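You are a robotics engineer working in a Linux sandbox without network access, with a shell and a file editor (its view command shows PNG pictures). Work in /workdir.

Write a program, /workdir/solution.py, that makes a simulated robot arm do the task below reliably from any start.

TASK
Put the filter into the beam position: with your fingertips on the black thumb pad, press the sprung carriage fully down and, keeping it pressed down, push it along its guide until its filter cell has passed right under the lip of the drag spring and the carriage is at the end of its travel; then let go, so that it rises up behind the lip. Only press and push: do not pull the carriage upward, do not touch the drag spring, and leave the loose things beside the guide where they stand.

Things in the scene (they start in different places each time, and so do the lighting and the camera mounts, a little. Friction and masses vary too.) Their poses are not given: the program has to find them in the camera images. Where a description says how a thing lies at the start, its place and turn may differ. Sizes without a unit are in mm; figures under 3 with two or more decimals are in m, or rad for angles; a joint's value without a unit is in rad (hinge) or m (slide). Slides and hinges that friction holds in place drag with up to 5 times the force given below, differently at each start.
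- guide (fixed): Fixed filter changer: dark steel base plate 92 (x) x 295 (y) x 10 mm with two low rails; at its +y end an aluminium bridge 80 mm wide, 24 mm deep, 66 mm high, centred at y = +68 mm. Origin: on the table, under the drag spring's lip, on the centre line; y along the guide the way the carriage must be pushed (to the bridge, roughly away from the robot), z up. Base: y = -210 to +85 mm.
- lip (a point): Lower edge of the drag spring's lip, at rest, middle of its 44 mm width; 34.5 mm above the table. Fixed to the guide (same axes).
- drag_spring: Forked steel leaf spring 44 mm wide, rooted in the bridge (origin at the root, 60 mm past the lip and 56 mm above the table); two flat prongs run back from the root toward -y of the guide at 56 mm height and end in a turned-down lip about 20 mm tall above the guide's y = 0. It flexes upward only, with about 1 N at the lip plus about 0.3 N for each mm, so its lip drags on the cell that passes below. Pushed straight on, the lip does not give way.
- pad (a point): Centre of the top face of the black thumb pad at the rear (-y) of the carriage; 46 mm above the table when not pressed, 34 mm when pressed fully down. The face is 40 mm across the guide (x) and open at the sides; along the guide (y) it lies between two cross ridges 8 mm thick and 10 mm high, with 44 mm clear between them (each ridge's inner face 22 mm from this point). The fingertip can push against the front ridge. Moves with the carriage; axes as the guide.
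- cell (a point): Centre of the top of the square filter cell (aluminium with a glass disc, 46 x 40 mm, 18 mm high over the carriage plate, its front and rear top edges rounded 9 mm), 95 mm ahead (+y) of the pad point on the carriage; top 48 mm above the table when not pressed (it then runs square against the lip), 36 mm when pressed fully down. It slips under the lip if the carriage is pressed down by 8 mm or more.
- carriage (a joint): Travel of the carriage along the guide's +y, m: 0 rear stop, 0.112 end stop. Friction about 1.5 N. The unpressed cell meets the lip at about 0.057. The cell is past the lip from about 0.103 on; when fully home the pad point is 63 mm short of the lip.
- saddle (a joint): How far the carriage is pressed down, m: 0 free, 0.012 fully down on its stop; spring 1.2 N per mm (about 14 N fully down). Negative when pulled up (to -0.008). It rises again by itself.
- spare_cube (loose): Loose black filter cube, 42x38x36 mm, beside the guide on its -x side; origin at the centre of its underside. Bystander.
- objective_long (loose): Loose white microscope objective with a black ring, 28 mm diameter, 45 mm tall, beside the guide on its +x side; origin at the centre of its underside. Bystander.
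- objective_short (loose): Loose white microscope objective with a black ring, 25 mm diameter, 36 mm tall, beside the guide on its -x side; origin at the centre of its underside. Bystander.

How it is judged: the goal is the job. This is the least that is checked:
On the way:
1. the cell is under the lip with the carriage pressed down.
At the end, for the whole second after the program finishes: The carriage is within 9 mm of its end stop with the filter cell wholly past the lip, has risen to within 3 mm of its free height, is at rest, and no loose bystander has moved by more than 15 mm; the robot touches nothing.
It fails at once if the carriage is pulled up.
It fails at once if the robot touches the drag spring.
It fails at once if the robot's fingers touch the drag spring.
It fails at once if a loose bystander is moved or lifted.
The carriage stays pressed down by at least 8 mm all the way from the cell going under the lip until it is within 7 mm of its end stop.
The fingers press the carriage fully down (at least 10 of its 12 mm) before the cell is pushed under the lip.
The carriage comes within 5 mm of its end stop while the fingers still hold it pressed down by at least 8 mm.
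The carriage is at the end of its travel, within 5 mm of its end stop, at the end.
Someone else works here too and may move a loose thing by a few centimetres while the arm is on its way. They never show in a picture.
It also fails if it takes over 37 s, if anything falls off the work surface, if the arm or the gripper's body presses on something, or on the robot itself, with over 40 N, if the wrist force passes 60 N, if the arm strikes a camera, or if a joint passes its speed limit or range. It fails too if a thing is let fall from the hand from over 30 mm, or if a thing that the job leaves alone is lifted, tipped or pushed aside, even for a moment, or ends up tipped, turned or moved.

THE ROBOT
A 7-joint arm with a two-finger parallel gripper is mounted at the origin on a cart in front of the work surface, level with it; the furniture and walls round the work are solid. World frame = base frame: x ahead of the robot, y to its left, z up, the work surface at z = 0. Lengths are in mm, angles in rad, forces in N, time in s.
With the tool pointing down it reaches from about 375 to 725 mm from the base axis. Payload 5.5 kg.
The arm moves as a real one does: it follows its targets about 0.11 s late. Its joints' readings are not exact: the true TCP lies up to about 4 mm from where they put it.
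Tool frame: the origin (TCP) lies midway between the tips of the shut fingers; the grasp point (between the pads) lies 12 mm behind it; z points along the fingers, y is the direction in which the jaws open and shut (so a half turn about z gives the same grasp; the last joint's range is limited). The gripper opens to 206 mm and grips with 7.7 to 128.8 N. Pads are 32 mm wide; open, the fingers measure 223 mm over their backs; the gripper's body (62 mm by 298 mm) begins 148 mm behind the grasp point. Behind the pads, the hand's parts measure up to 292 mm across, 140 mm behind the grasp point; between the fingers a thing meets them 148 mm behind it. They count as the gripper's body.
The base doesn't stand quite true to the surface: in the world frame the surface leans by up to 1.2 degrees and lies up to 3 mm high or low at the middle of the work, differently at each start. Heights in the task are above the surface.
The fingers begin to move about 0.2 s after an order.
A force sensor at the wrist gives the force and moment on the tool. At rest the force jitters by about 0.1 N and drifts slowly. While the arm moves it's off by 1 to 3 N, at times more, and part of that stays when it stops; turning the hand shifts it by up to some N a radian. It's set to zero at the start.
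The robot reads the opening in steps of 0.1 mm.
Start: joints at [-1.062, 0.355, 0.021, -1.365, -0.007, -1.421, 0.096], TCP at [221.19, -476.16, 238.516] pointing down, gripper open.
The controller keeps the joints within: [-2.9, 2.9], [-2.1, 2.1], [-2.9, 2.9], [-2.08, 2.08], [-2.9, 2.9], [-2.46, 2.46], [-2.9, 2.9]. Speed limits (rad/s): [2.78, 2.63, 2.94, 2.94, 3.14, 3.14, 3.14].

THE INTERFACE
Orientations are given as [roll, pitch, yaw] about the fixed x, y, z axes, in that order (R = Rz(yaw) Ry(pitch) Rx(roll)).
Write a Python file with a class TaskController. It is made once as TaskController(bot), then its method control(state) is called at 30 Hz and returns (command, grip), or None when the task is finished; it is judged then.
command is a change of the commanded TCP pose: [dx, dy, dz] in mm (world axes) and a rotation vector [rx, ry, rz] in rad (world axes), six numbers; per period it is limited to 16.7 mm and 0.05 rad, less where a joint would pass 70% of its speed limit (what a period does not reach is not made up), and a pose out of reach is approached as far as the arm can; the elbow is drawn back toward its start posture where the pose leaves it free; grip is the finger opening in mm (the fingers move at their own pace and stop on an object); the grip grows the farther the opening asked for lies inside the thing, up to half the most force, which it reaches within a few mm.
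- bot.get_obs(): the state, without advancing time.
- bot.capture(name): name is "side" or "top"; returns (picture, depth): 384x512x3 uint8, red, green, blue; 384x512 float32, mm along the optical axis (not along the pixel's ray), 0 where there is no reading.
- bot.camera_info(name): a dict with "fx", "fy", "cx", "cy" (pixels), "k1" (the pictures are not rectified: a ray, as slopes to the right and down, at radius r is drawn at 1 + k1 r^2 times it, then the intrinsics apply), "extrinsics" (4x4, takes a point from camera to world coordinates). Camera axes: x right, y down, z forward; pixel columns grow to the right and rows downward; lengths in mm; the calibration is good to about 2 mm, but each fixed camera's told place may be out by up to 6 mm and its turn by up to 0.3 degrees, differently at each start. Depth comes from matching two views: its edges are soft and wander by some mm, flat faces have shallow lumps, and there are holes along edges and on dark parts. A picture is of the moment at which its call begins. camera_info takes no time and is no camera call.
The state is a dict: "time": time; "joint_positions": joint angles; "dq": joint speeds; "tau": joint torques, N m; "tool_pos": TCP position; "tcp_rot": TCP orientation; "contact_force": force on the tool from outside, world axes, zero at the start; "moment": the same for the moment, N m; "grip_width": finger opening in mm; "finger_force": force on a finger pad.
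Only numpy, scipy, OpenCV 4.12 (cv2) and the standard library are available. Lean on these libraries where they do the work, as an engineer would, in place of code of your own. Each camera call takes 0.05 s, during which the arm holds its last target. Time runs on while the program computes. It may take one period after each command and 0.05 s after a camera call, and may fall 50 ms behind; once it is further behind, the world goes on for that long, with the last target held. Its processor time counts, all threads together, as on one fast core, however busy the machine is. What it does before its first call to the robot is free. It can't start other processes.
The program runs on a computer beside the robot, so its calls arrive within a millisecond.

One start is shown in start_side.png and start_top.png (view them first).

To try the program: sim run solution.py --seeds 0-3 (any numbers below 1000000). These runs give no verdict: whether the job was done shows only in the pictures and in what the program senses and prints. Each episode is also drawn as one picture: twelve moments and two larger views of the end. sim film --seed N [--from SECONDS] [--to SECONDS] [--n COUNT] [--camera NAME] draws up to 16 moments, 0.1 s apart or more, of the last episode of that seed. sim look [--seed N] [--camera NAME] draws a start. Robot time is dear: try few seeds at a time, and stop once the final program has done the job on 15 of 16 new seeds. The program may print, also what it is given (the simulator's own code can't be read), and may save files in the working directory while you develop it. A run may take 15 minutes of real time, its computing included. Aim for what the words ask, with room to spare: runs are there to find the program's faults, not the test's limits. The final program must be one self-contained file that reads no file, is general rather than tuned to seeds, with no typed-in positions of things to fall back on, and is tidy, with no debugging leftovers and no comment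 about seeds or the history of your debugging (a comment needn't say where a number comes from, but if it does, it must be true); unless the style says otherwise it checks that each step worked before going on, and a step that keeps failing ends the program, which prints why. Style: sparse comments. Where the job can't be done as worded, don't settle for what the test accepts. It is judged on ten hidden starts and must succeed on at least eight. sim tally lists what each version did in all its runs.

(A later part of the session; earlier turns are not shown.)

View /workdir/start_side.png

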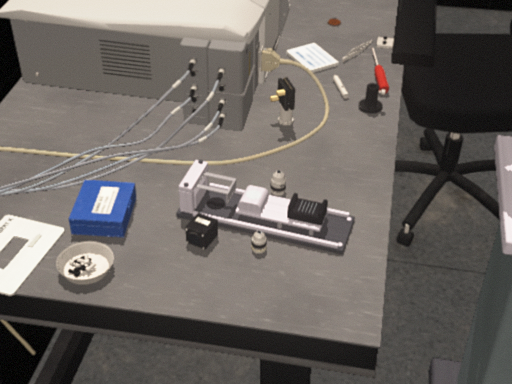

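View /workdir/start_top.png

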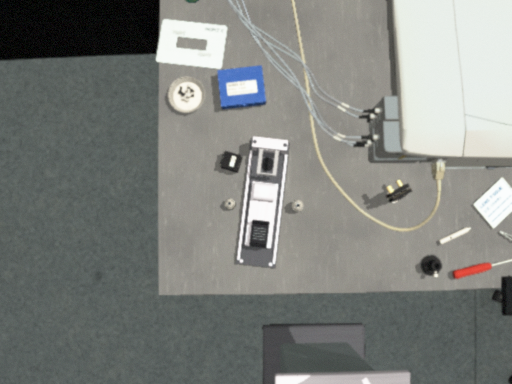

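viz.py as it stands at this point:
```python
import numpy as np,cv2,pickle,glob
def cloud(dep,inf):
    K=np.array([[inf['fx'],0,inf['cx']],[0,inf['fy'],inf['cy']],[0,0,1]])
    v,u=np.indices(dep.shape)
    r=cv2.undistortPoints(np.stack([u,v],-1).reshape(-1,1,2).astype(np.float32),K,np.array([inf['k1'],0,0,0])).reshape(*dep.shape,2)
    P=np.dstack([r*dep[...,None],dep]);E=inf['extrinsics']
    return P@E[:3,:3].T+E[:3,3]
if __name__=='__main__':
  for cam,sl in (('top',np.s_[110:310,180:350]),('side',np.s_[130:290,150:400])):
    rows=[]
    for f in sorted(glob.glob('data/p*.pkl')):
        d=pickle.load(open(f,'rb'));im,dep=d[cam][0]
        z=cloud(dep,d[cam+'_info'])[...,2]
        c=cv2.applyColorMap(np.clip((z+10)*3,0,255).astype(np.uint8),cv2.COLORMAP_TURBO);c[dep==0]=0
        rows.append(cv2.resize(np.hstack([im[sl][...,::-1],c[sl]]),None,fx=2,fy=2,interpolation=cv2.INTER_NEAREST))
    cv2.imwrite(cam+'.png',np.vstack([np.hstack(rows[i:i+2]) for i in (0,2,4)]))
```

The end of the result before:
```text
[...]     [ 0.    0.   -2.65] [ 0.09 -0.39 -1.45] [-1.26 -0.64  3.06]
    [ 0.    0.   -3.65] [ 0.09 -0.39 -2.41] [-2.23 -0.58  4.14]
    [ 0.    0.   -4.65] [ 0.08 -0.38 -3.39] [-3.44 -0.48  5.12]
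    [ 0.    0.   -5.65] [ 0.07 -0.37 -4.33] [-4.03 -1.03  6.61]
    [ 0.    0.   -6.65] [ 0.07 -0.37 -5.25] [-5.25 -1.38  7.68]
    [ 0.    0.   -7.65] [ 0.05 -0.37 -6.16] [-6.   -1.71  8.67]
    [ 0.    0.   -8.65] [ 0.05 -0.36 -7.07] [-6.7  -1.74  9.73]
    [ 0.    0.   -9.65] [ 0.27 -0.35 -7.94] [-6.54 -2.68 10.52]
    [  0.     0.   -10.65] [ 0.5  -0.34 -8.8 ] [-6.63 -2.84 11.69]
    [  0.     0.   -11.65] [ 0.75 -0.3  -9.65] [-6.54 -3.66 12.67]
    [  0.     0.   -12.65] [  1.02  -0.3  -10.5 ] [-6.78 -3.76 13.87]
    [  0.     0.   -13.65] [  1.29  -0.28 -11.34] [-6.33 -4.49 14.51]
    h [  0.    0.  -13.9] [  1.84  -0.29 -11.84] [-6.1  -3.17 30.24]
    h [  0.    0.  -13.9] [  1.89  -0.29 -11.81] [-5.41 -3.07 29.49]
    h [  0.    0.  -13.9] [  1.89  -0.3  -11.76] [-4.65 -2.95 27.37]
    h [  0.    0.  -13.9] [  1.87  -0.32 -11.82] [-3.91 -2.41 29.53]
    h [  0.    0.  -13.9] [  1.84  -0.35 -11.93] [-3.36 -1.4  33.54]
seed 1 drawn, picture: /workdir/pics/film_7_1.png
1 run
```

```bash
cd /workdir; cat > viz4.py <<'E'
from viz import *
d=pickle.load(open(glob.glob('data/h*.pkl')[0],'rb'))
im,dep=d['side'][0];z=cloud(dep,d['side_info'])[...,2]
c=cv2.applyColorMap(np.clip((z+10)*1.2,0,255).astype(np.uint8),cv2.COLORMAP_TURBO);c[dep==0]=0
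sl=np.s_[20:270,140:400]
a=cv2.resize(np.hstack([im[sl][...,::-1],c[sl],d['pressed'][0][sl][...,::-1]]),None,fx=2.4,fy=2.4,interpolation=cv2.INTER_CUBIC)
cv2.imwrite('o.png',a)
E
python3 viz4.py
```

View /workdir/o.png

View /workdir/pics/film_7_1.png

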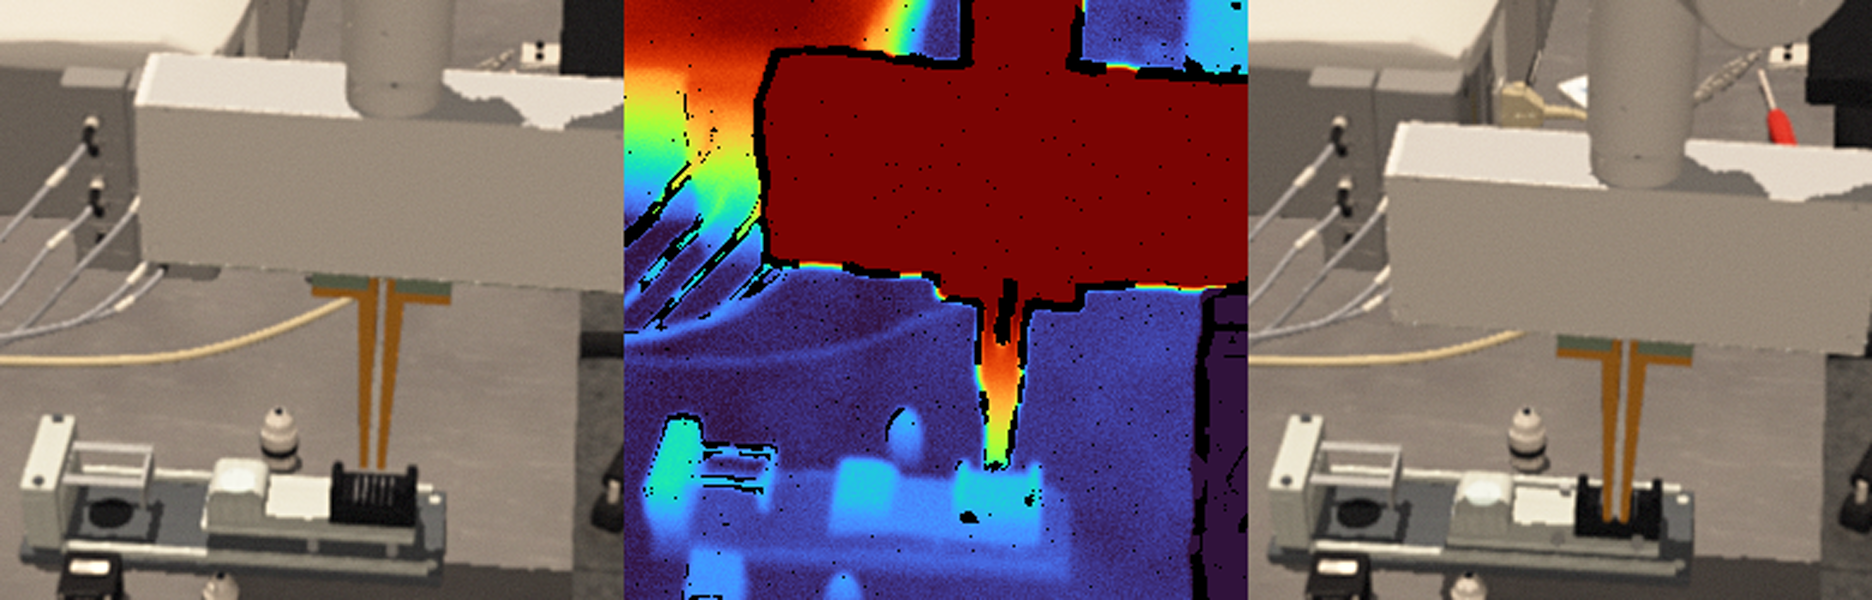

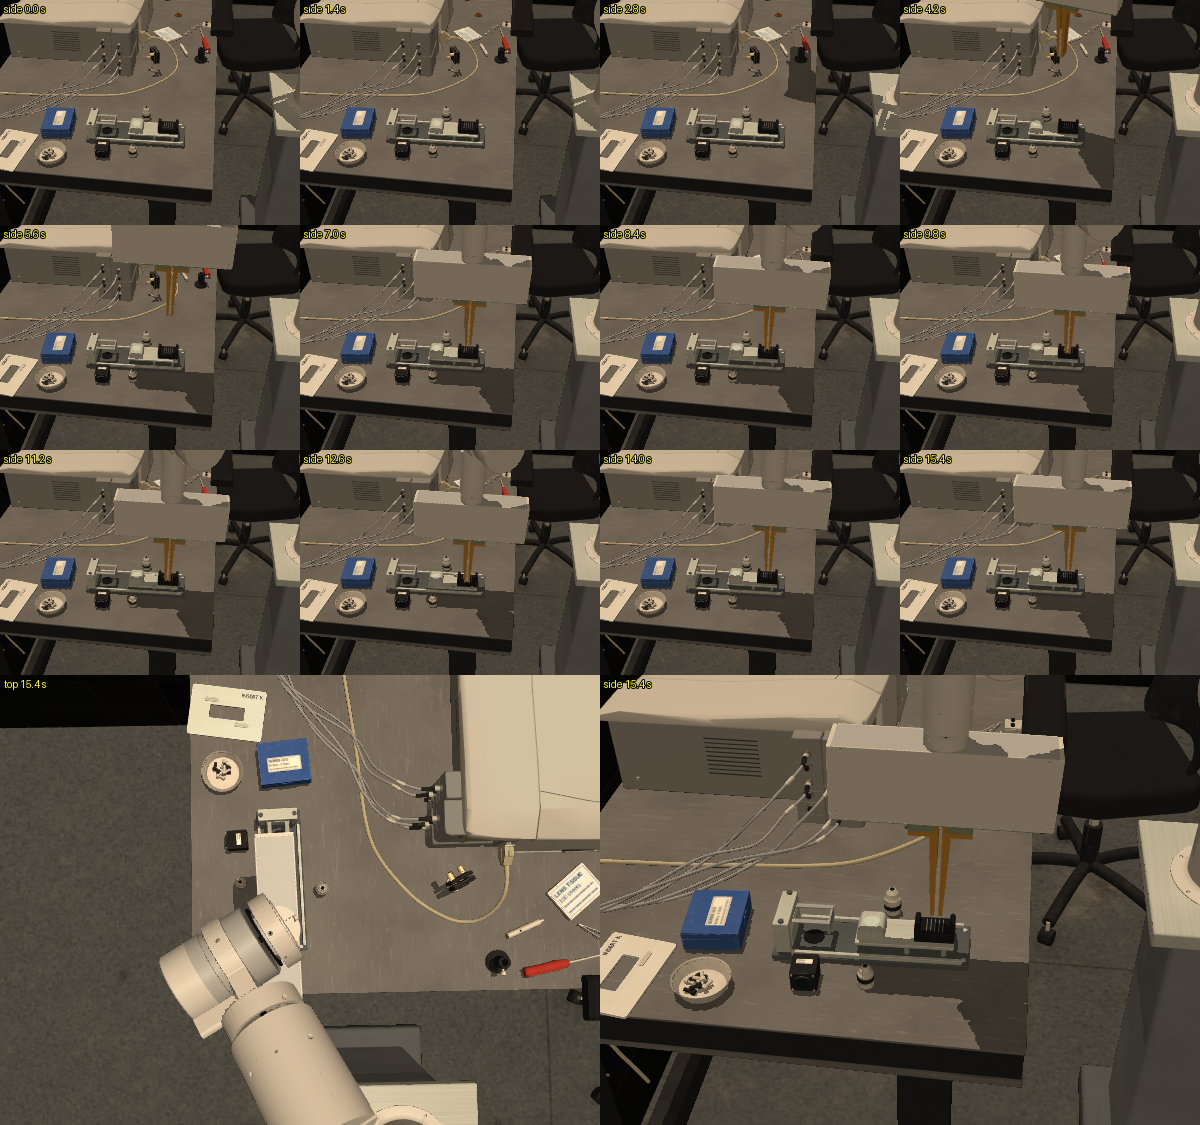

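```bash
cd /workdir; cat > solution.py <<'E'
"""Press the filter carriage down, slide it under the drag spring's lip and let it rise."""
import cv2
import numpy as np
from scipy.optimize import least_squares
from scipy.special import expit

RATE = 30
UP = np.array([0.0, 0.0, 1.0])

# Guide frame, mm, carriage at its rear stop. Boxes: centre x, centre y, size x, size y, top.
PAD_Y, CELL_Y, PAD_TOP = -175.0, -80.0, 46.0
TRAVEL, STROKE, RIDGE_GAP = 112.0, 12.0, 44.0
MIDDLE_Y = -62.5
BASE = [(0, MIDDLE_Y, 92, 295, 10)]
CARRIAGE = [(0, -131, 60, 148, 30), (0, CELL_Y, 46, 38, 48), (0, PAD_Y, 40, 60, PAD_TOP),
            (0, PAD_Y + 26, 40, 8, 56), (0, PAD_Y - 26, 40, 8, 56)]
BRIDGE = [(0, 68, 80, 24, 66), (18, 28, 7, 56, 56), (-18, 28, 7, 56, 56)]

HOVER = 32.0
PRESS_FORCE = 22.0
STOP_FORCE = 18.0
FORCE_GAIN = 0.15  # mm/s per N
ATTEMPTS = 3


class StepFailed(Exception):
    pass


def point_cloud(bot, camera, frames=3):
    """World points from the mean of a few depth pictures."""
    info = bot.camera_info(camera)
    stack = np.array([bot.capture(camera)[1] for _ in range(frames)])
    count = (stack > 0).sum(0)
    v, u = np.nonzero(count)
    depth = stack.sum(0)[v, u] / count[v, u]
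    matrix = np.array([[info["fx"], 0, info["cx"]], [0, info["fy"], info["cy"]], [0, 0, 1]])
    rays = cv2.undistortPoints(np.c_[u, v].astype(np.float32)[:, None], matrix,
                               np.array([info["k1"], 0, 0, 0]))[:, 0]
    pose = np.asarray(info["extrinsics"])
    return np.c_[rays * depth[:, None], depth] @ pose[:3, :3].T + pose[:3, 3]


def survey(bot, camera):
    """Returns the points' xy, their heights above the table, and the table's plane."""
    points = point_cloud(bot, camera)
    radius = np.hypot(points[:, 0], points[:, 1])
    points = points[(radius > 300) & (radius < 900) & (points[:, 2] > -30)]
    table = points[points[:, 2] < 25][::8]
    if len(table) < 200:
        raise StepFailed(f"the {camera} camera does not see the table")
    design = np.c_[table[:, :2], np.ones(len(table))]
    keep = np.ones(len(table), bool)
    for tolerance in (12, 8, 5, 4, 4):
        plane = np.linalg.lstsq(design[keep], table[keep, 2], rcond=None)[0]
        keep = abs(design @ plane - table[:, 2]) < tolerance
    return points[:, :2], points[:, 2] - points[:, :2] @ plane[:2] - plane[2], plane


def to_guide(xy, pose):
    """A pose is the guide's world x and y, the heading of its +y, and the carriage's travel."""
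    c, s = np.cos(pose[2]), np.sin(pose[2])
    d = xy - pose[:2]
    return d[..., 0] * s - d[..., 1] * c, d[..., 0] * c + d[..., 1] * s


def relief(x, y, travel, blur):
    """Height of the filter changer seen from above, with softened edges."""
    height = np.zeros(x.shape)
    for boxes, shift in ((BASE, 0), (CARRIAGE, travel), (BRIDGE, 0)):
        for bx, by, sx, sy, top in boxes:
            inside = (expit((sx / 2 - abs(x - bx)) / blur)
                      * expit((sy / 2 - abs(y - by - shift)) / blur))
            height += inside * (top - height)
    return height


def search_guide(xy, height, cell=5.0, half=34):
    """Coarse pose, by matching turned reliefs against the height map."""
    corner = xy.min(0)
    index = ((xy - corner) / cell).astype(int)
    shape = index.max(0) + 1
    flat = np.ravel_multi_index(index.T, shape)
    total = np.bincount(flat, np.clip(height, 0, 80), shape.prod())
    grid = total / np.maximum(np.bincount(flat, minlength=shape.prod()), 1)
    grid = np.pad(grid.reshape(shape), half).astype(np.float32)
    offsets = (np.stack(np.indices((2 * half + 1,) * 2), -1) - half) * cell
    travel = TRAVEL / 5
    candidates = []
    for heading in np.radians(np.arange(-90, 91, 6)):
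        x, y = to_guide(offsets, np.array([0, 0, heading]))
        mask = ((abs(x) < 56) & (abs(y) < 158)).astype(np.float32)
        model = relief(x, y + MIDDLE_Y, travel, 3).astype(np.float32) * mask
        cost = (cv2.matchTemplate(grid ** 2, mask, cv2.TM_CCORR)
                - 2 * cv2.matchTemplate(grid, model, cv2.TM_CCORR) + (model ** 2).sum())
        least, _, (j, i), _ = cv2.minMaxLoc(cost)
        middle = corner + (np.array([i, j]) + 0.5) * cell
        origin = middle - MIDDLE_Y * np.array([np.cos(heading), np.sin(heading)])
        candidates.append((least, *origin, heading, travel))
    return np.array(min(candidates)[1:])


def fit_guide(xy, height, pose, tolerance):
    for blur in (4, 1.5):
        x, y = to_guide(xy, pose)
        near = (abs(x) < 56) & (abs(y - MIDDLE_Y) < 162) & (height < 85)
        if near.sum() < 2000:
            raise StepFailed("too little of the guide is in view")
        places, heights = xy[near], height[near]
        fit = least_squares(lambda p: relief(*to_guide(places, p), p[3], blur) - heights, pose,
                            loss="soft_l1", f_scale=4, x_scale=[1, 1, 0.01, 1],
                            max_nfev=20, ftol=1e-4)
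        pose = fit.x
    misfit = abs(fit.fun).mean()
    if misfit > tolerance:
        raise StepFailed(f"the guide's shape does not fit the picture ({misfit:.1f} mm off)")
    return pose


def pad_point(pose, plane):
    xy = pose[:2] + (PAD_Y + pose[3]) * np.array([np.cos(pose[2]), np.sin(pose[2])])
    return np.r_[xy, xy @ plane[:2] + plane[2] + PAD_TOP]


def retry(step):
    for _ in range(ATTEMPTS - 1):
        try:
            return step()
        except StepFailed as reason:
            print(f"Looking again: {reason}")
    return step()


def dead_band(value, width):
    return value - np.clip(value, -width, width)


class TaskController:
    def __init__(self, bot):
        self.bot = bot
        self.state = bot.get_obs()
        self.target = np.array(self.state["tool_pos"], float)
        self.yaw = float(self.state["tcp_rot"][2])
        self.force_zero = np.zeros(3)
        self.plan = self.run()

    def control(self, state):
        self.state = state
        return next(self.plan, None)

    @property
    def position(self):
        return np.asarray(self.state["tool_pos"])

    @property
    def load(self):
        """Force of the fingers on the carriage: forward, sideways, downward."""
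        force = self.state["contact_force"] - self.force_zero
        return np.array([-force @ self.along, -force @ self.across, force[2]])

    def command(self, shift, turn=0.0):
        self.target = self.target + shift
        self.yaw += turn
        return np.r_[shift, 0, 0, turn], 0.0

    def drive(self, forward, sideways, downward):
        """One period at the given speeds, mm/s."""
        return self.command((forward * self.along + sideways * self.across - downward * UP) / RATE)

    def wait(self, seconds):
        for _ in range(round(seconds * RATE)):
            yield self.command(np.zeros(3))

    def move(self, goal, seconds, yaw=None):
        """Smooth move, arcing round the robot's base."""
        def polar(p, angle):
            return np.array([np.hypot(p[0], p[1]), np.arctan2(p[1], p[0]), p[2], angle])

        start, end = polar(self.target, self.yaw), polar(goal, self.yaw if yaw is None else yaw)
        for t in np.linspace(0, 1, round(seconds * RATE) + 1)[1:]:
            radius, bearing, z, angle = start + (end - start) * t * t * (3 - 2 * t)
            point = np.array([radius * np.cos(bearing), radius * np.sin(bearing), z])
            yield self.command(point - self.target, angle - self.yaw)

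    def run(self):
        try:
            retry(self.locate)
            yield from self.approach()
            yield from self.aim()
            try:
                yield from self.press()
                yield from self.push()
            except StepFailed:
                yield from self.release()
                raise
            yield from self.release()
            yield from self.withdraw()
            retry(self.inspect)
        except StepFailed as reason:
            print(f"Stopped: {reason}")

    def locate(self):
        xy, height, top_plane = survey(self.bot, "top")
        top = fit_guide(xy, height, search_guide(xy, height), 6)
        xy, height, side_plane = survey(self.bot, "side")
        side = fit_guide(xy, height, top, 11)
        top_pad, self.side_pad = pad_point(top, top_plane), pad_point(side, side_plane)
        if np.linalg.norm(top_pad - self.side_pad) > 35 or abs(top[2] - side[2]) > 0.06:
            raise StepFailed("the cameras disagree about the guide")
        self.guide = top
        self.pad = (top_pad + self.side_pad) / 2
        self.heading = (2 * top[2] + side[2]) / 3
        level = np.array([np.cos(self.heading), np.sin(self.heading)])
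        self.along = np.r_[level, level @ (top_plane + side_plane)[:2] / 2]
        self.across = np.array([level[1], -level[0], 0])

    def approach(self):
        # The shut fingers are thinnest along the jaws' axis, so that axis follows the guide.
        bearing = np.arctan2(self.pad[1], self.pad[0])
        yaw = bearing + (self.heading - bearing) % np.pi - np.pi / 2
        self.cruise_height = self.target[2]
        yield from self.move(np.r_[self.pad[:2], self.cruise_height], 3.3, yaw)
        hover = self.pad + HOVER * UP
        yield from self.move(hover, 1.4)
        for _ in range(ATTEMPTS):
            yield from self.wait(0.5)
            error = hover - self.position
            if np.linalg.norm(error) < 3 and self.state["grip_width"] < 3:
                return
            yield from self.move(self.target + np.clip(error, -10, 10), 0.5)
        raise StepFailed("the shut fingers did not arrive above the pad")

    def aim(self):
        """Line the fingers up with the pad in one picture, which cancels calibration errors."""
        sight = self.side_pad - np.asarray(self.bot.camera_info("side")["extrinsics"])[:3, 3]
        square = np.cross(sight, UP) / np.hypot(sight[0], sight[1])
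        for _ in range(ATTEMPTS):
            offsets = point_cloud(self.bot, "side", 2) - self.side_pad
            rise = offsets[:, 2] - HOVER
            fingers = offsets[(np.hypot(offsets[:, 0], offsets[:, 1]) < 45)
                              & (rise > 10) & (rise < 90)]
            if len(fingers) < 100:
                continue
            error = np.mean(np.percentile(fingers @ square, [10, 90]))
            yield from self.move(self.target - error * square, 0.4)
            if abs(error) < 3:
                return
            yield from self.wait(0.3)
        raise StepFailed("the fingers could not be lined up with the pad")

    def tare(self):
        readings = []
        for command in self.wait(0.2):
            yield command
            readings.append(self.state["contact_force"])
        self.force_zero = np.mean(readings, 0)

    def press(self):
        yield from self.move(self.target - (HOVER - 15) * UP, 0.6)
        yield from self.wait(0.2)
        yield from self.tare()
        touch = None
        held = 0
        for _ in range(8 * RATE):
            forward, sideways, down = self.load
            if down < 2.5:
                touch = self.position[2]
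            held = held + 1 if down > PRESS_FORCE - 3 else 0
            if held >= 6:
                break
            if self.position[2] < self.pad[2] - STROKE - 14:
                raise StepFailed("the fingers missed the pad")
            speed = 12.0 if down < 7 else 4.0 if down < 16 else FORCE_GAIN * (PRESS_FORCE - down)
            yield self.drive(-FORCE_GAIN * dead_band(forward, 2),
                             -FORCE_GAIN * dead_band(sideways, 2), speed)
        else:
            raise StepFailed("the pressing force was not reached")
        if touch is None or touch - self.position[2] < STROKE - 5:
            raise StepFailed("the carriage did not go down")

    def push(self):
        start = self.position
        remaining = TRAVEL - self.guide[3]
        speed, held = 0.0, 0
        for _ in range(16 * RATE):
            forward, sideways, down = self.load
            gone = self.position - start
            left = remaining - gone @ self.along
            held = held + 1 if forward > STOP_FORCE else 0
            if held >= 5:
                if left > 5:
                    raise StepFailed(f"the carriage is stuck {left:.0f} mm short of its end stop")
                return
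            if left < -RIDGE_GAP * 0.7:
                raise StepFailed("the end stop was not felt")
            if gone[2] - self.along[2] * (gone @ self.along) > 3:
                raise StepFailed("the carriage did not stay down")
            wanted = np.clip(1.5 * (left - 4), 4, 20) if down > 13 else 0
            speed = min(wanted, speed + 1, 2 * (STOP_FORCE + 1 - forward) if forward < STOP_FORCE
                        else FORCE_GAIN * (STOP_FORCE + 2 - forward))
            yield self.drive(speed, -FORCE_GAIN * dead_band(sideways, 2),
                             FORCE_GAIN * (PRESS_FORCE - down))
        raise StepFailed("the push took too long")

    def release(self):
        """Take off the forward load first, so that the fingers cannot drag the ridge upward."""
        for _ in range(RATE):
            forward, sideways, down = self.load
            if forward < 4:
                break
            yield self.drive(-FORCE_GAIN * forward, -FORCE_GAIN * dead_band(sideways, 2),
                             FORCE_GAIN * min(PRESS_FORCE - down, 0))
        bottom = self.target[2]
        while self.target[2] < bottom + STROKE + 3:
            forward, sideways, _ = self.load
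            yield self.drive(-2 * FORCE_GAIN * dead_band(forward, 1.5),
                             -FORCE_GAIN * dead_band(sideways, 2), -10)
        yield from self.move(self.target + 2 * UP - 3 * self.along, 0.3)
        yield from self.move(self.target + 25 * UP, 0.6)

    def withdraw(self):
        """Swing back the way the arm came, out of the top camera's view of the guide."""
        yield from self.move(np.r_[self.target[:2], self.cruise_height], 1.0)
        swing = -0.6
        radius = np.hypot(*self.pad[:2])
        bearing = np.arctan2(self.pad[1], self.pad[0]) + swing
        goal = np.array([radius * np.cos(bearing), radius * np.sin(bearing), self.cruise_height])
        yield from self.move(goal, 1.5, self.yaw + swing)
        yield from self.wait(0.3)

    def inspect(self):
        xy, height, _ = survey(self.bot, "top")
        pose = fit_guide(xy, height, np.r_[self.guide[:3], TRAVEL], 6)
        x, y = to_guide(xy, pose)
        on_carriage = (abs(x) < 15) & (abs(y - PAD_Y - pose[3] - 20) < 50)
        depth = np.median((relief(x, y, pose[3], 1.5) - height)[on_carriage])
        report = f"travel {pose[3]:.1f} of {TRAVEL:.0f} mm, {depth:.1f} mm below its free height"
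        if abs(pose[3] - TRAVEL) > 5 or abs(depth) > 4:
            raise StepFailed(f"the carriage is not home: {report}")
        print(f"The carriage is home: {report}")
E
cat > wrap.txt <<'E'

import pickle, time
_T=TaskController
class TaskController(_T):
    def control(s,st):
        if not hasattr(s,'L'): s.L=[];s.pics={};s.last=None
        r=_T.control(s,st)
        g=s.plan.gi_yieldfrom; ph=g.__name__ if g else 'end'
        if ph!=s.last and ph in('press','push','release','withdraw'): s.pics[ph]=s.bot.capture('side')[0] if ph!='release' else None
        s.last=ph
        if hasattr(s,'along'): s.L.append((ph,st['time'],s.position.copy(),s.target.copy(),s.load,st['joint_positions']))
        if r is None:
            n=f'data/r{int(s.pad[0])}_{int(s.pad[1])}.pkl';print(n,s.guide,s.pad)
            pickle.dump(dict(L=s.L,pad=s.pad,along=s.along,across=s.across,guide=s.guide,pics=s.pics),open(n,'wb'))
        return r
E
cat > show.py <<'E'
import pickle,sys,numpy as np
np.set_printoptions(precision=1,suppress=True,linewidth=200)
d=pickle.load(open(sys.argv[1],'rb'));B=np.array([d['along'],d['across'],[0,0,1]])
print('remaining',112-d['guide'][3],d['along'][2])
for i,(ph,t,p,tg,f,q) in enumerate(d['L']):
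    if ph in('aim','press','push','release') and i%int(sys.argv[2])==0:print(ph,round(t,2),B@(p-d['pad']),B@(tg-p),f)
E
cat solution.py wrap.txt > dev.py; sim run dev.py --seeds 1; python3 show.py $(ls -t data/r*|head -1) 4
```

```text
seed 1: ran (26.71 s, 0.74 s of it while the program computed)
  peaks (forces smoothed over 0.04 s; joint_speed as a share of its limit): {'wrist_N': 34.23, 'joint_speed': 0.19}
  printed:
    The carriage is home: travel 111.2 of 112 mm, -0.8 mm below its free height
    data/r480_237.pkl [6.38800522e+02 2.49485836e+02 3.36832432e-02 1.50529676e+01] [480.19985982 237.69999828  44.5436916 ]
seed 1 drawn, picture: /workdir/pics/film_8_1.png
1 run
remaining 96.94703243166153 -0.01717106930036223
aim 5.86 [-0.4  0.6 32.6] [-0.2 -0.6 -0.6] [0.5 1.6 0. ]
aim 6.17 [-0.8  0.2 32.3] [-0.  -0.2 -0.3] [ 0.9  1.6 -0.1]
aim 6.3 [-0.7  0.5 32.4] [-0.4 -0.5 -0.4] [ 0.7  1.5 -0.1]
press 6.43 [-0.9  0.7 32.5] [-0.4 -0.7 -0.6] [0.6 1.9 0.1]
press 6.62 [-1.1  0.1 32.2] [-0.1 -0.1 -3.4] [0.9 1.8 0.1]
press 6.75 [-0.1 -0.3 29.7] [-1.   0.3 -6.2] [0.6 1.6 0.6]
press 6.88 [ 1.8 -0.9 25.2] [-2.9  1.  -7. ] [0.1 1.8 0.1]
press 7.02 [ 0.9 -0.6 19.3] [-1.9  0.7 -4.1] [ 0.6  1.6 -0.2]
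press 7.15 [-1.1  0.4 15.2] [ 0.1 -0.4 -0.2] [ 1.1  2.2 -0.4]
press 7.28 [-2.   1.  14.7] [ 1.1 -1.   0.3] [ 0.6  1.2 -0.2]
press 7.42 [-2.9  1.6 14.5] [ 1.9 -1.6  0.5] [ 1.   1.4 -0.1]
press 7.55 [-2.   1.1 14.8] [ 1. -1. -1.] [-0.1 -0.   0.1]
press 7.68 [-1.   0.5 14.3] [ 0.  -0.5 -2.1] [-0.4 -0.2  0.4]
press 7.82 [-1.   0.5 12.4] [ 0.1 -0.5 -1.8] [0.1 0.3 0.7]
press 7.95 [-1.1  0.6 10.7] [ 0.2 -0.6 -1.7] [-0.6  0.2  0.2]
press 8.08 [-1.   0.6  9.2] [ 0.2 -0.5 -1.8] [-0.2  0.3  0.2]
press 8.22 [-0.9  0.5  7.6] [ 0.1 -0.5 -1.8] [-0.4  0.5 -0.3]
press 8.35 [-0.8  0.5  6.1] [ 0.  -0.5 -1.9] [-0.1  0.2 -0.1]
press 8.48 [-0.7  0.4  4.5] [-0.1 -0.4 -1.9] [-0.4  0.4 -0.3]
press 8.62 [-0.5  0.4  3. ] [-0.2 -0.3 -2. ] [-0.3  0.5 -0.2]
press 8.75 [-0.3  0.3  1.5] [-0.4 -0.2 -2.1] [-0.4  0.2 -0. ]
press 8.88 [-0.2  0.2 -0. ] [-0.4 -0.2 -2.2] [ 1.  -0.3  1.5]
press 9.02 [-0.2  0.2 -1.5] [-0.4 -0.2 -2.3] [ 3.  -0.9  2.9]
press 9.15 [ 0.1  0.1 -2.9] [-0.7 -0.1 -2.5] [ 3.9 -1.3  5.2]
press 9.28 [ 0.3 -0.  -4.4] [-1.   0.  -2.6] [ 5.3 -1.8  6.8]
press 9.42 [ 0.4 -0.  -5.7] [-1.1  0.1 -2.1] [ 6.6 -2.2  8. ]
press 9.55 [ 0.4 -0.  -6.6] [-1.2  0.1 -1.7] [ 5.7 -1.9  9.1]
press 9.68 [ 0.4 -0.  -7.1] [-1.3  0.1 -1.8] [ 5.1 -1.9  9.7]
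press 9.82 [ 0.3 -0.  -7.6] [-1.3  0.  -1.8] [ 4.2 -1.6 10.5]
press 9.95 [ 0.3 -0.  -8.2] [-1.3  0.  -1.7] [ 3.8 -1.2 10.8]
press 10.08 [ 0.3  0.  -8.7] [-1.3  0.  -1.7] [ 2.7 -0.9 11.5]
press 10.22 [ 0.3  0.  -9.3] [-1.3  0.  -1.7] [ 2.1 -0.7 12.4]
press 10.35 [ 0.3  0.  -9.9] [-1.3 -0.  -1.6] [ 1.7 -0.4 13. ]
press 10.48 [  0.3   0.1 -10.4] [-1.3 -0.  -1.6] [ 1.  -0.  13.6]
press 10.62 [  0.3   0.1 -11. ] [-1.2 -0.  -1.6] [ 0.6  0.4 14. ]
press 10.75 [  0.3   0.1 -11.5] [-1.2 -0.  -1.4] [ 1.2  1.1 20.8]
press 10.88 [  0.2   0.1 -11.6] [-1.2 -0.1 -1.2] [ 1.5  1.3 25.3]
push 11.07 [  0.3   0.1 -11.6] [-0.9 -0.  -1.2] [ 2.5  0.8 24. ]
push 11.2 [  0.4   0.  -11.7] [-0.2 -0.  -1. ] [ 6.6 -0.5 28.4]
push 11.33 [  1.7  -0.  -11.7] [-0.1  0.1 -1. ] [ 6.7 -1.9 26.2]
push 11.47 [  3.7  -0.2 -11.7] [-0.2  0.3 -0.9] [ 6.3 -7.1 26.1]
push 11.6 [  5.3  -0.3 -11.7] [ 0.7  0.5 -0.8] [ 6.8 -9.5 26.1]
push 11.73 [  6.7  -0.5 -11.8] [ 2.   0.9 -0.7] [  6.7 -15.3  27.3]
push 11.87 [  8.9  -0.5 -11.8] [ 2.4  1.2 -0.6] [  7.1 -14.4  26.7]
push 12.0 [ 11.8  -0.4 -11.8] [ 2.2  1.3 -0.7] [  6.1 -11.6  22.8]
push 12.13 [ 14.7  -0.3 -11.8] [ 2.   1.4 -0.7] [ 6.6 -8.2 21.2]
push 12.27 [ 17.6  -0.2 -11.8] [ 1.8  1.4 -0.8] [ 6.6 -5.7 19.8]
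push 12.4 [ 20.5  -0.2 -11.8] [ 1.6  1.4 -0.9] [ 6.6 -4.1 19.4]
push 12.53 [ 23.4  -0.1 -11.8] [ 1.4  1.3 -0.9] [ 6.9 -1.7 18.6]
push 12.67 [ 26.2  -0.1 -11.9] [ 1.1  1.3 -1. ] [ 6.6  0.5 17.9]
push 12.8 [ 29.1  -0.1 -11.9] [ 0.9  1.3 -1.1] [ 6.6  1.2 17.2]
push 12.93 [ 31.5  -0.1 -12. ] [ 1.2  1.4 -1.1] [ 6.3 -0.3 20.1]
push 13.07 [ 34.1  -0.2 -12.1] [ 1.3  1.4 -1.1] [ 6.7 -1.5 20.7]
push 13.2 [ 36.6  -0.2 -12.2] [ 1.5  1.4 -1.1] [ 6.8 -2.7 21.9]
push 13.33 [ 39.   -0.3 -12.2] [ 1.7  1.5 -1.1] [ 6.3 -3.6 22.2]
push 13.47 [ 41.5  -0.3 -12.3] [ 1.9  1.6 -1. ] [ 7.  -4.4 23. ]
push 13.6 [ 44.2  -0.3 -12.3] [ 1.9  1.6 -1.1] [ 6.8 -4.2 21.9]
push 13.73 [ 46.9  -0.3 -12.4] [ 1.9  1.7 -1.1] [ 6.7 -3.6 21.9]
push 13.87 [ 49.4  -0.3 -12.4] [ 2.   1.7 -1. ] [ 7.3 -3.4 22.1]
push 14.0 [ 52.1  -0.4 -12.5] [ 2.   1.8 -1. ] [ 7.  -3.7 21.9]
push 14.13 [ 54.8  -0.4 -12.5] [ 1.9  1.8 -1.1] [ 6.6 -3.4 21.4]
push 14.27 [ 57.6  -0.4 -12.6] [ 1.8  1.8 -1.1] [ 6.8 -3.4 21.6]
push 14.4 [ 60.2  -0.4 -12.6] [ 1.9  1.9 -1.1] [ 6.9 -3.1 21.8]
push 14.53 [ 62.8  -0.4 -12.7] [ 1.9  1.9 -1.1] [ 7.1 -2.8 21.1]
push 14.67 [ 65.5  -0.4 -12.7] [ 1.9  2.  -1.1] [ 6.6 -3.  21.6]
push 14.8 [ 68.2  -0.4 -12.8] [ 1.9  2.  -1.1] [ 6.6 -3.1 21.4]
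push 14.93 [ 70.9  -0.4 -12.8] [ 1.9  2.  -1.1] [ 7.  -2.9 21.5]
push 15.07 [ 73.5  -0.4 -12.9] [ 1.9  2.  -1.1] [ 7.2 -2.8 22.1]
push 15.2 [ 76.2  -0.5 -12.9] [ 1.9  2.1 -1.1] [ 6.9 -3.2 20.6]
push 15.33 [ 79.   -0.5 -12.9] [ 1.8  2.1 -1.1] [ 6.4 -3.  20.8]
push 15.47 [ 81.7  -0.5 -13. ] [ 1.6  2.1 -1.1] [ 6.7 -2.9 21.6]
push 15.6 [ 84.2  -0.5 -13. ] [ 1.   2.2 -1.1] [ 6.9 -2.9 21.4]
push 15.73 [ 86.3  -0.5 -13.1] [ 0.5  2.2 -1.1] [ 6.6 -2.3 21.4]
push 15.87 [ 87.8  -0.5 -13.1] [ 0.2  2.2 -1.1] [ 6.9 -2.8 21.8]
push 16.0 [ 88.9  -0.5 -13.1] [-0.1  2.2 -1.1] [ 6.6 -2.9 21.9]
push 16.13 [ 89.9  -0.5 -13.1] [-0.3  2.2 -1.1] [ 7.  -2.7 21.7]
push 16.27 [ 90.6  -0.5 -13.2] [-0.4  2.3 -1.1] [ 6.7 -2.3 21.9]
push 16.4 [ 91.2  -0.5 -13.2] [-0.4  2.3 -1.1] [ 6.6 -2.5 21.8]
push 16.53 [ 91.7  -0.5 -13.2] [-0.4  2.3 -1.1] [ 6.8 -2.4 21.8]
push 16.67 [ 92.2  -0.5 -13.2] [-0.4  2.3 -1.1] [ 6.7 -2.6 21.9]
push 16.8 [ 92.7  -0.5 -13.2] [-0.4  2.3 -1.1] [ 6.7 -2.4 21.9]
push 16.93 [ 93.3  -0.5 -13.2] [-0.4  2.3 -1.2] [ 6.6 -2.4 22. ]
push 17.07 [ 93.8  -0.5 -13.2] [-0.4  2.3 -1.2] [ 6.9 -2.4 21.7]
push 17.2 [ 94.3  -0.6 -13.2] [-0.4  2.3 -1.2] [ 6.7 -2.3 21.7]
push 17.33 [ 94.9  -0.6 -13.2] [-0.4  2.3 -1.2] [ 6.8 -2.5 21.6]
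push 17.47 [ 95.4  -0.5 -13.3] [-0.4  2.4 -1.2] [ 6.5 -2.3 21.9]
push 17.6 [ 96.   -0.6 -13.3] [-0.4  2.4 -1.2] [ 6.7 -2.3 21.9]
push 17.73 [ 96.5  -0.5 -13.3] [-0.4  2.4 -1.2] [ 6.5 -2.  21.9]
push 17.87 [ 96.9  -0.5 -13.3] [-0.3  2.4 -1.1] [ 7.7 -2.  23.1]
push 18.0 [ 96.9  -0.6 -13.4] [ 0.2  2.4 -1. ] [ 9.9 -2.3 25.2]
push 18.13 [ 96.9  -0.6 -13.4] [ 0.7  2.4 -1. ] [12.2 -1.8 26.4]
push 18.27 [ 96.9  -0.6 -13.4] [ 1.3  2.4 -0.8] [13.9 -2.  27.4]
push 18.4 [ 97.   -0.6 -13.4] [ 1.8  2.4 -0.7] [15.6 -2.  28.1]
push 18.53 [ 97.   -0.6 -13.4] [ 2.2  2.4 -0.6] [17.6 -1.8 29. ]
push 18.67 [ 97.   -0.6 -13.4] [ 2.2  2.4 -0.5] [18.8 -2.1 28.7]
release 18.8 [ 97.   -0.6 -13.4] [ 1.8  2.4 -0.3] [18.6 -2.1 28.2]
release 18.93 [ 97.   -0.6 -13.4] [ 1.5  2.4 -0.2] [18.7 -2.  28.3]
release 19.07 [ 97.   -0.6 -13.4] [ 1.1  2.4 -0.1] [18.6 -2.  28.3]
release 19.2 [ 97.   -0.6 -13.4] [0.7 2.4 0.1] [18.6 -2.  28.2]
release 19.33 [ 97.   -0.6 -13.4] [0.3 2.4 0.2] [18.7 -2.1 28.3]
release 19.47 [ 97.   -0.6 -13.4] [-0.   2.4  0.3] [18.6 -2.1 28.3]
release 19.6 [ 96.9  -0.5 -13.5] [-0.3  2.4  0.5] [13.9 -0.7 29.4]
release 19.73 [ 96.9  -0.5 -13.5] [-0.6  2.3  1.3] [11.6 -0.1 29.8]
release 19.87 [ 96.9  -0.5 -13.4] [-1.   2.4  2.6] [10.9 -0.1 27.7]
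release 20.0 [ 96.9  -0.5 -12.9] [-1.3  2.3  3.4] [ 5.7  0.2 13.9]
release 20.13 [ 97.   -0.5 -12.1] [-1.7  2.4  3.9] [ 8.9 -0.5 13.2]
release 20.27 [ 96.9  -0.5 -10.9] [-1.9  2.3  4. ] [ 6.1  0.7 11.2]
release 20.4 [96.9 -0.4 -9.7] [-2.   2.3  4.2] [3.8 1.5 9.7]
release 20.53 [96.9 -0.4 -8.6] [-2.   2.2  4.4] [0.  3.2 8.7]
release 20.67 [96.8 -0.4 -7.6] [-1.9  2.1  4.8] [-3.6  4.5  7.5]
release 20.8 [96.7 -0.4 -6.5] [-1.8  2.2  5. ] [-5.8  2.5  6. ]
release 20.93 [96.6 -0.4 -5.3] [-1.4  2.1  5.1] [-4.5  1.3  4.5]
release 21.07 [95.3  0.1 -3.9] [-0.1  1.7  5. ] [-2.9  0.9  2.8]
release 21.2 [93.9  0.5 -1.2] [1.2 1.3 3.4] [-0.   0.6 -0.7]
release 21.33 [94.4  1.2  1.5] [-1.   0.5  1.8] [-0.5  0.3 -0.2]
release 21.47 [95.4  1.1  4.3] [-3.3  0.6 -0.1] [-0.3 -0.1 -0.2]
release 21.6 [95.1  1.3  6.3] [-3.   0.5  1.1] [ 0.   0.1 -0.1]
release 21.73 [92.   2.8  7.7] [-0.1 -1.1  6.9] [-0.6 -0.3  0.4]
release 21.87 [88.8  4.3 13.1] [ 3.  -2.6  9.6] [ 0.6 -0.9 -0.3]
release 22.0 [90.8  2.1 22.9] [ 0.9 -0.3  5.4] [ 0.   0.4 -0.4]
```

View /workdir/pics/film_8_1.png

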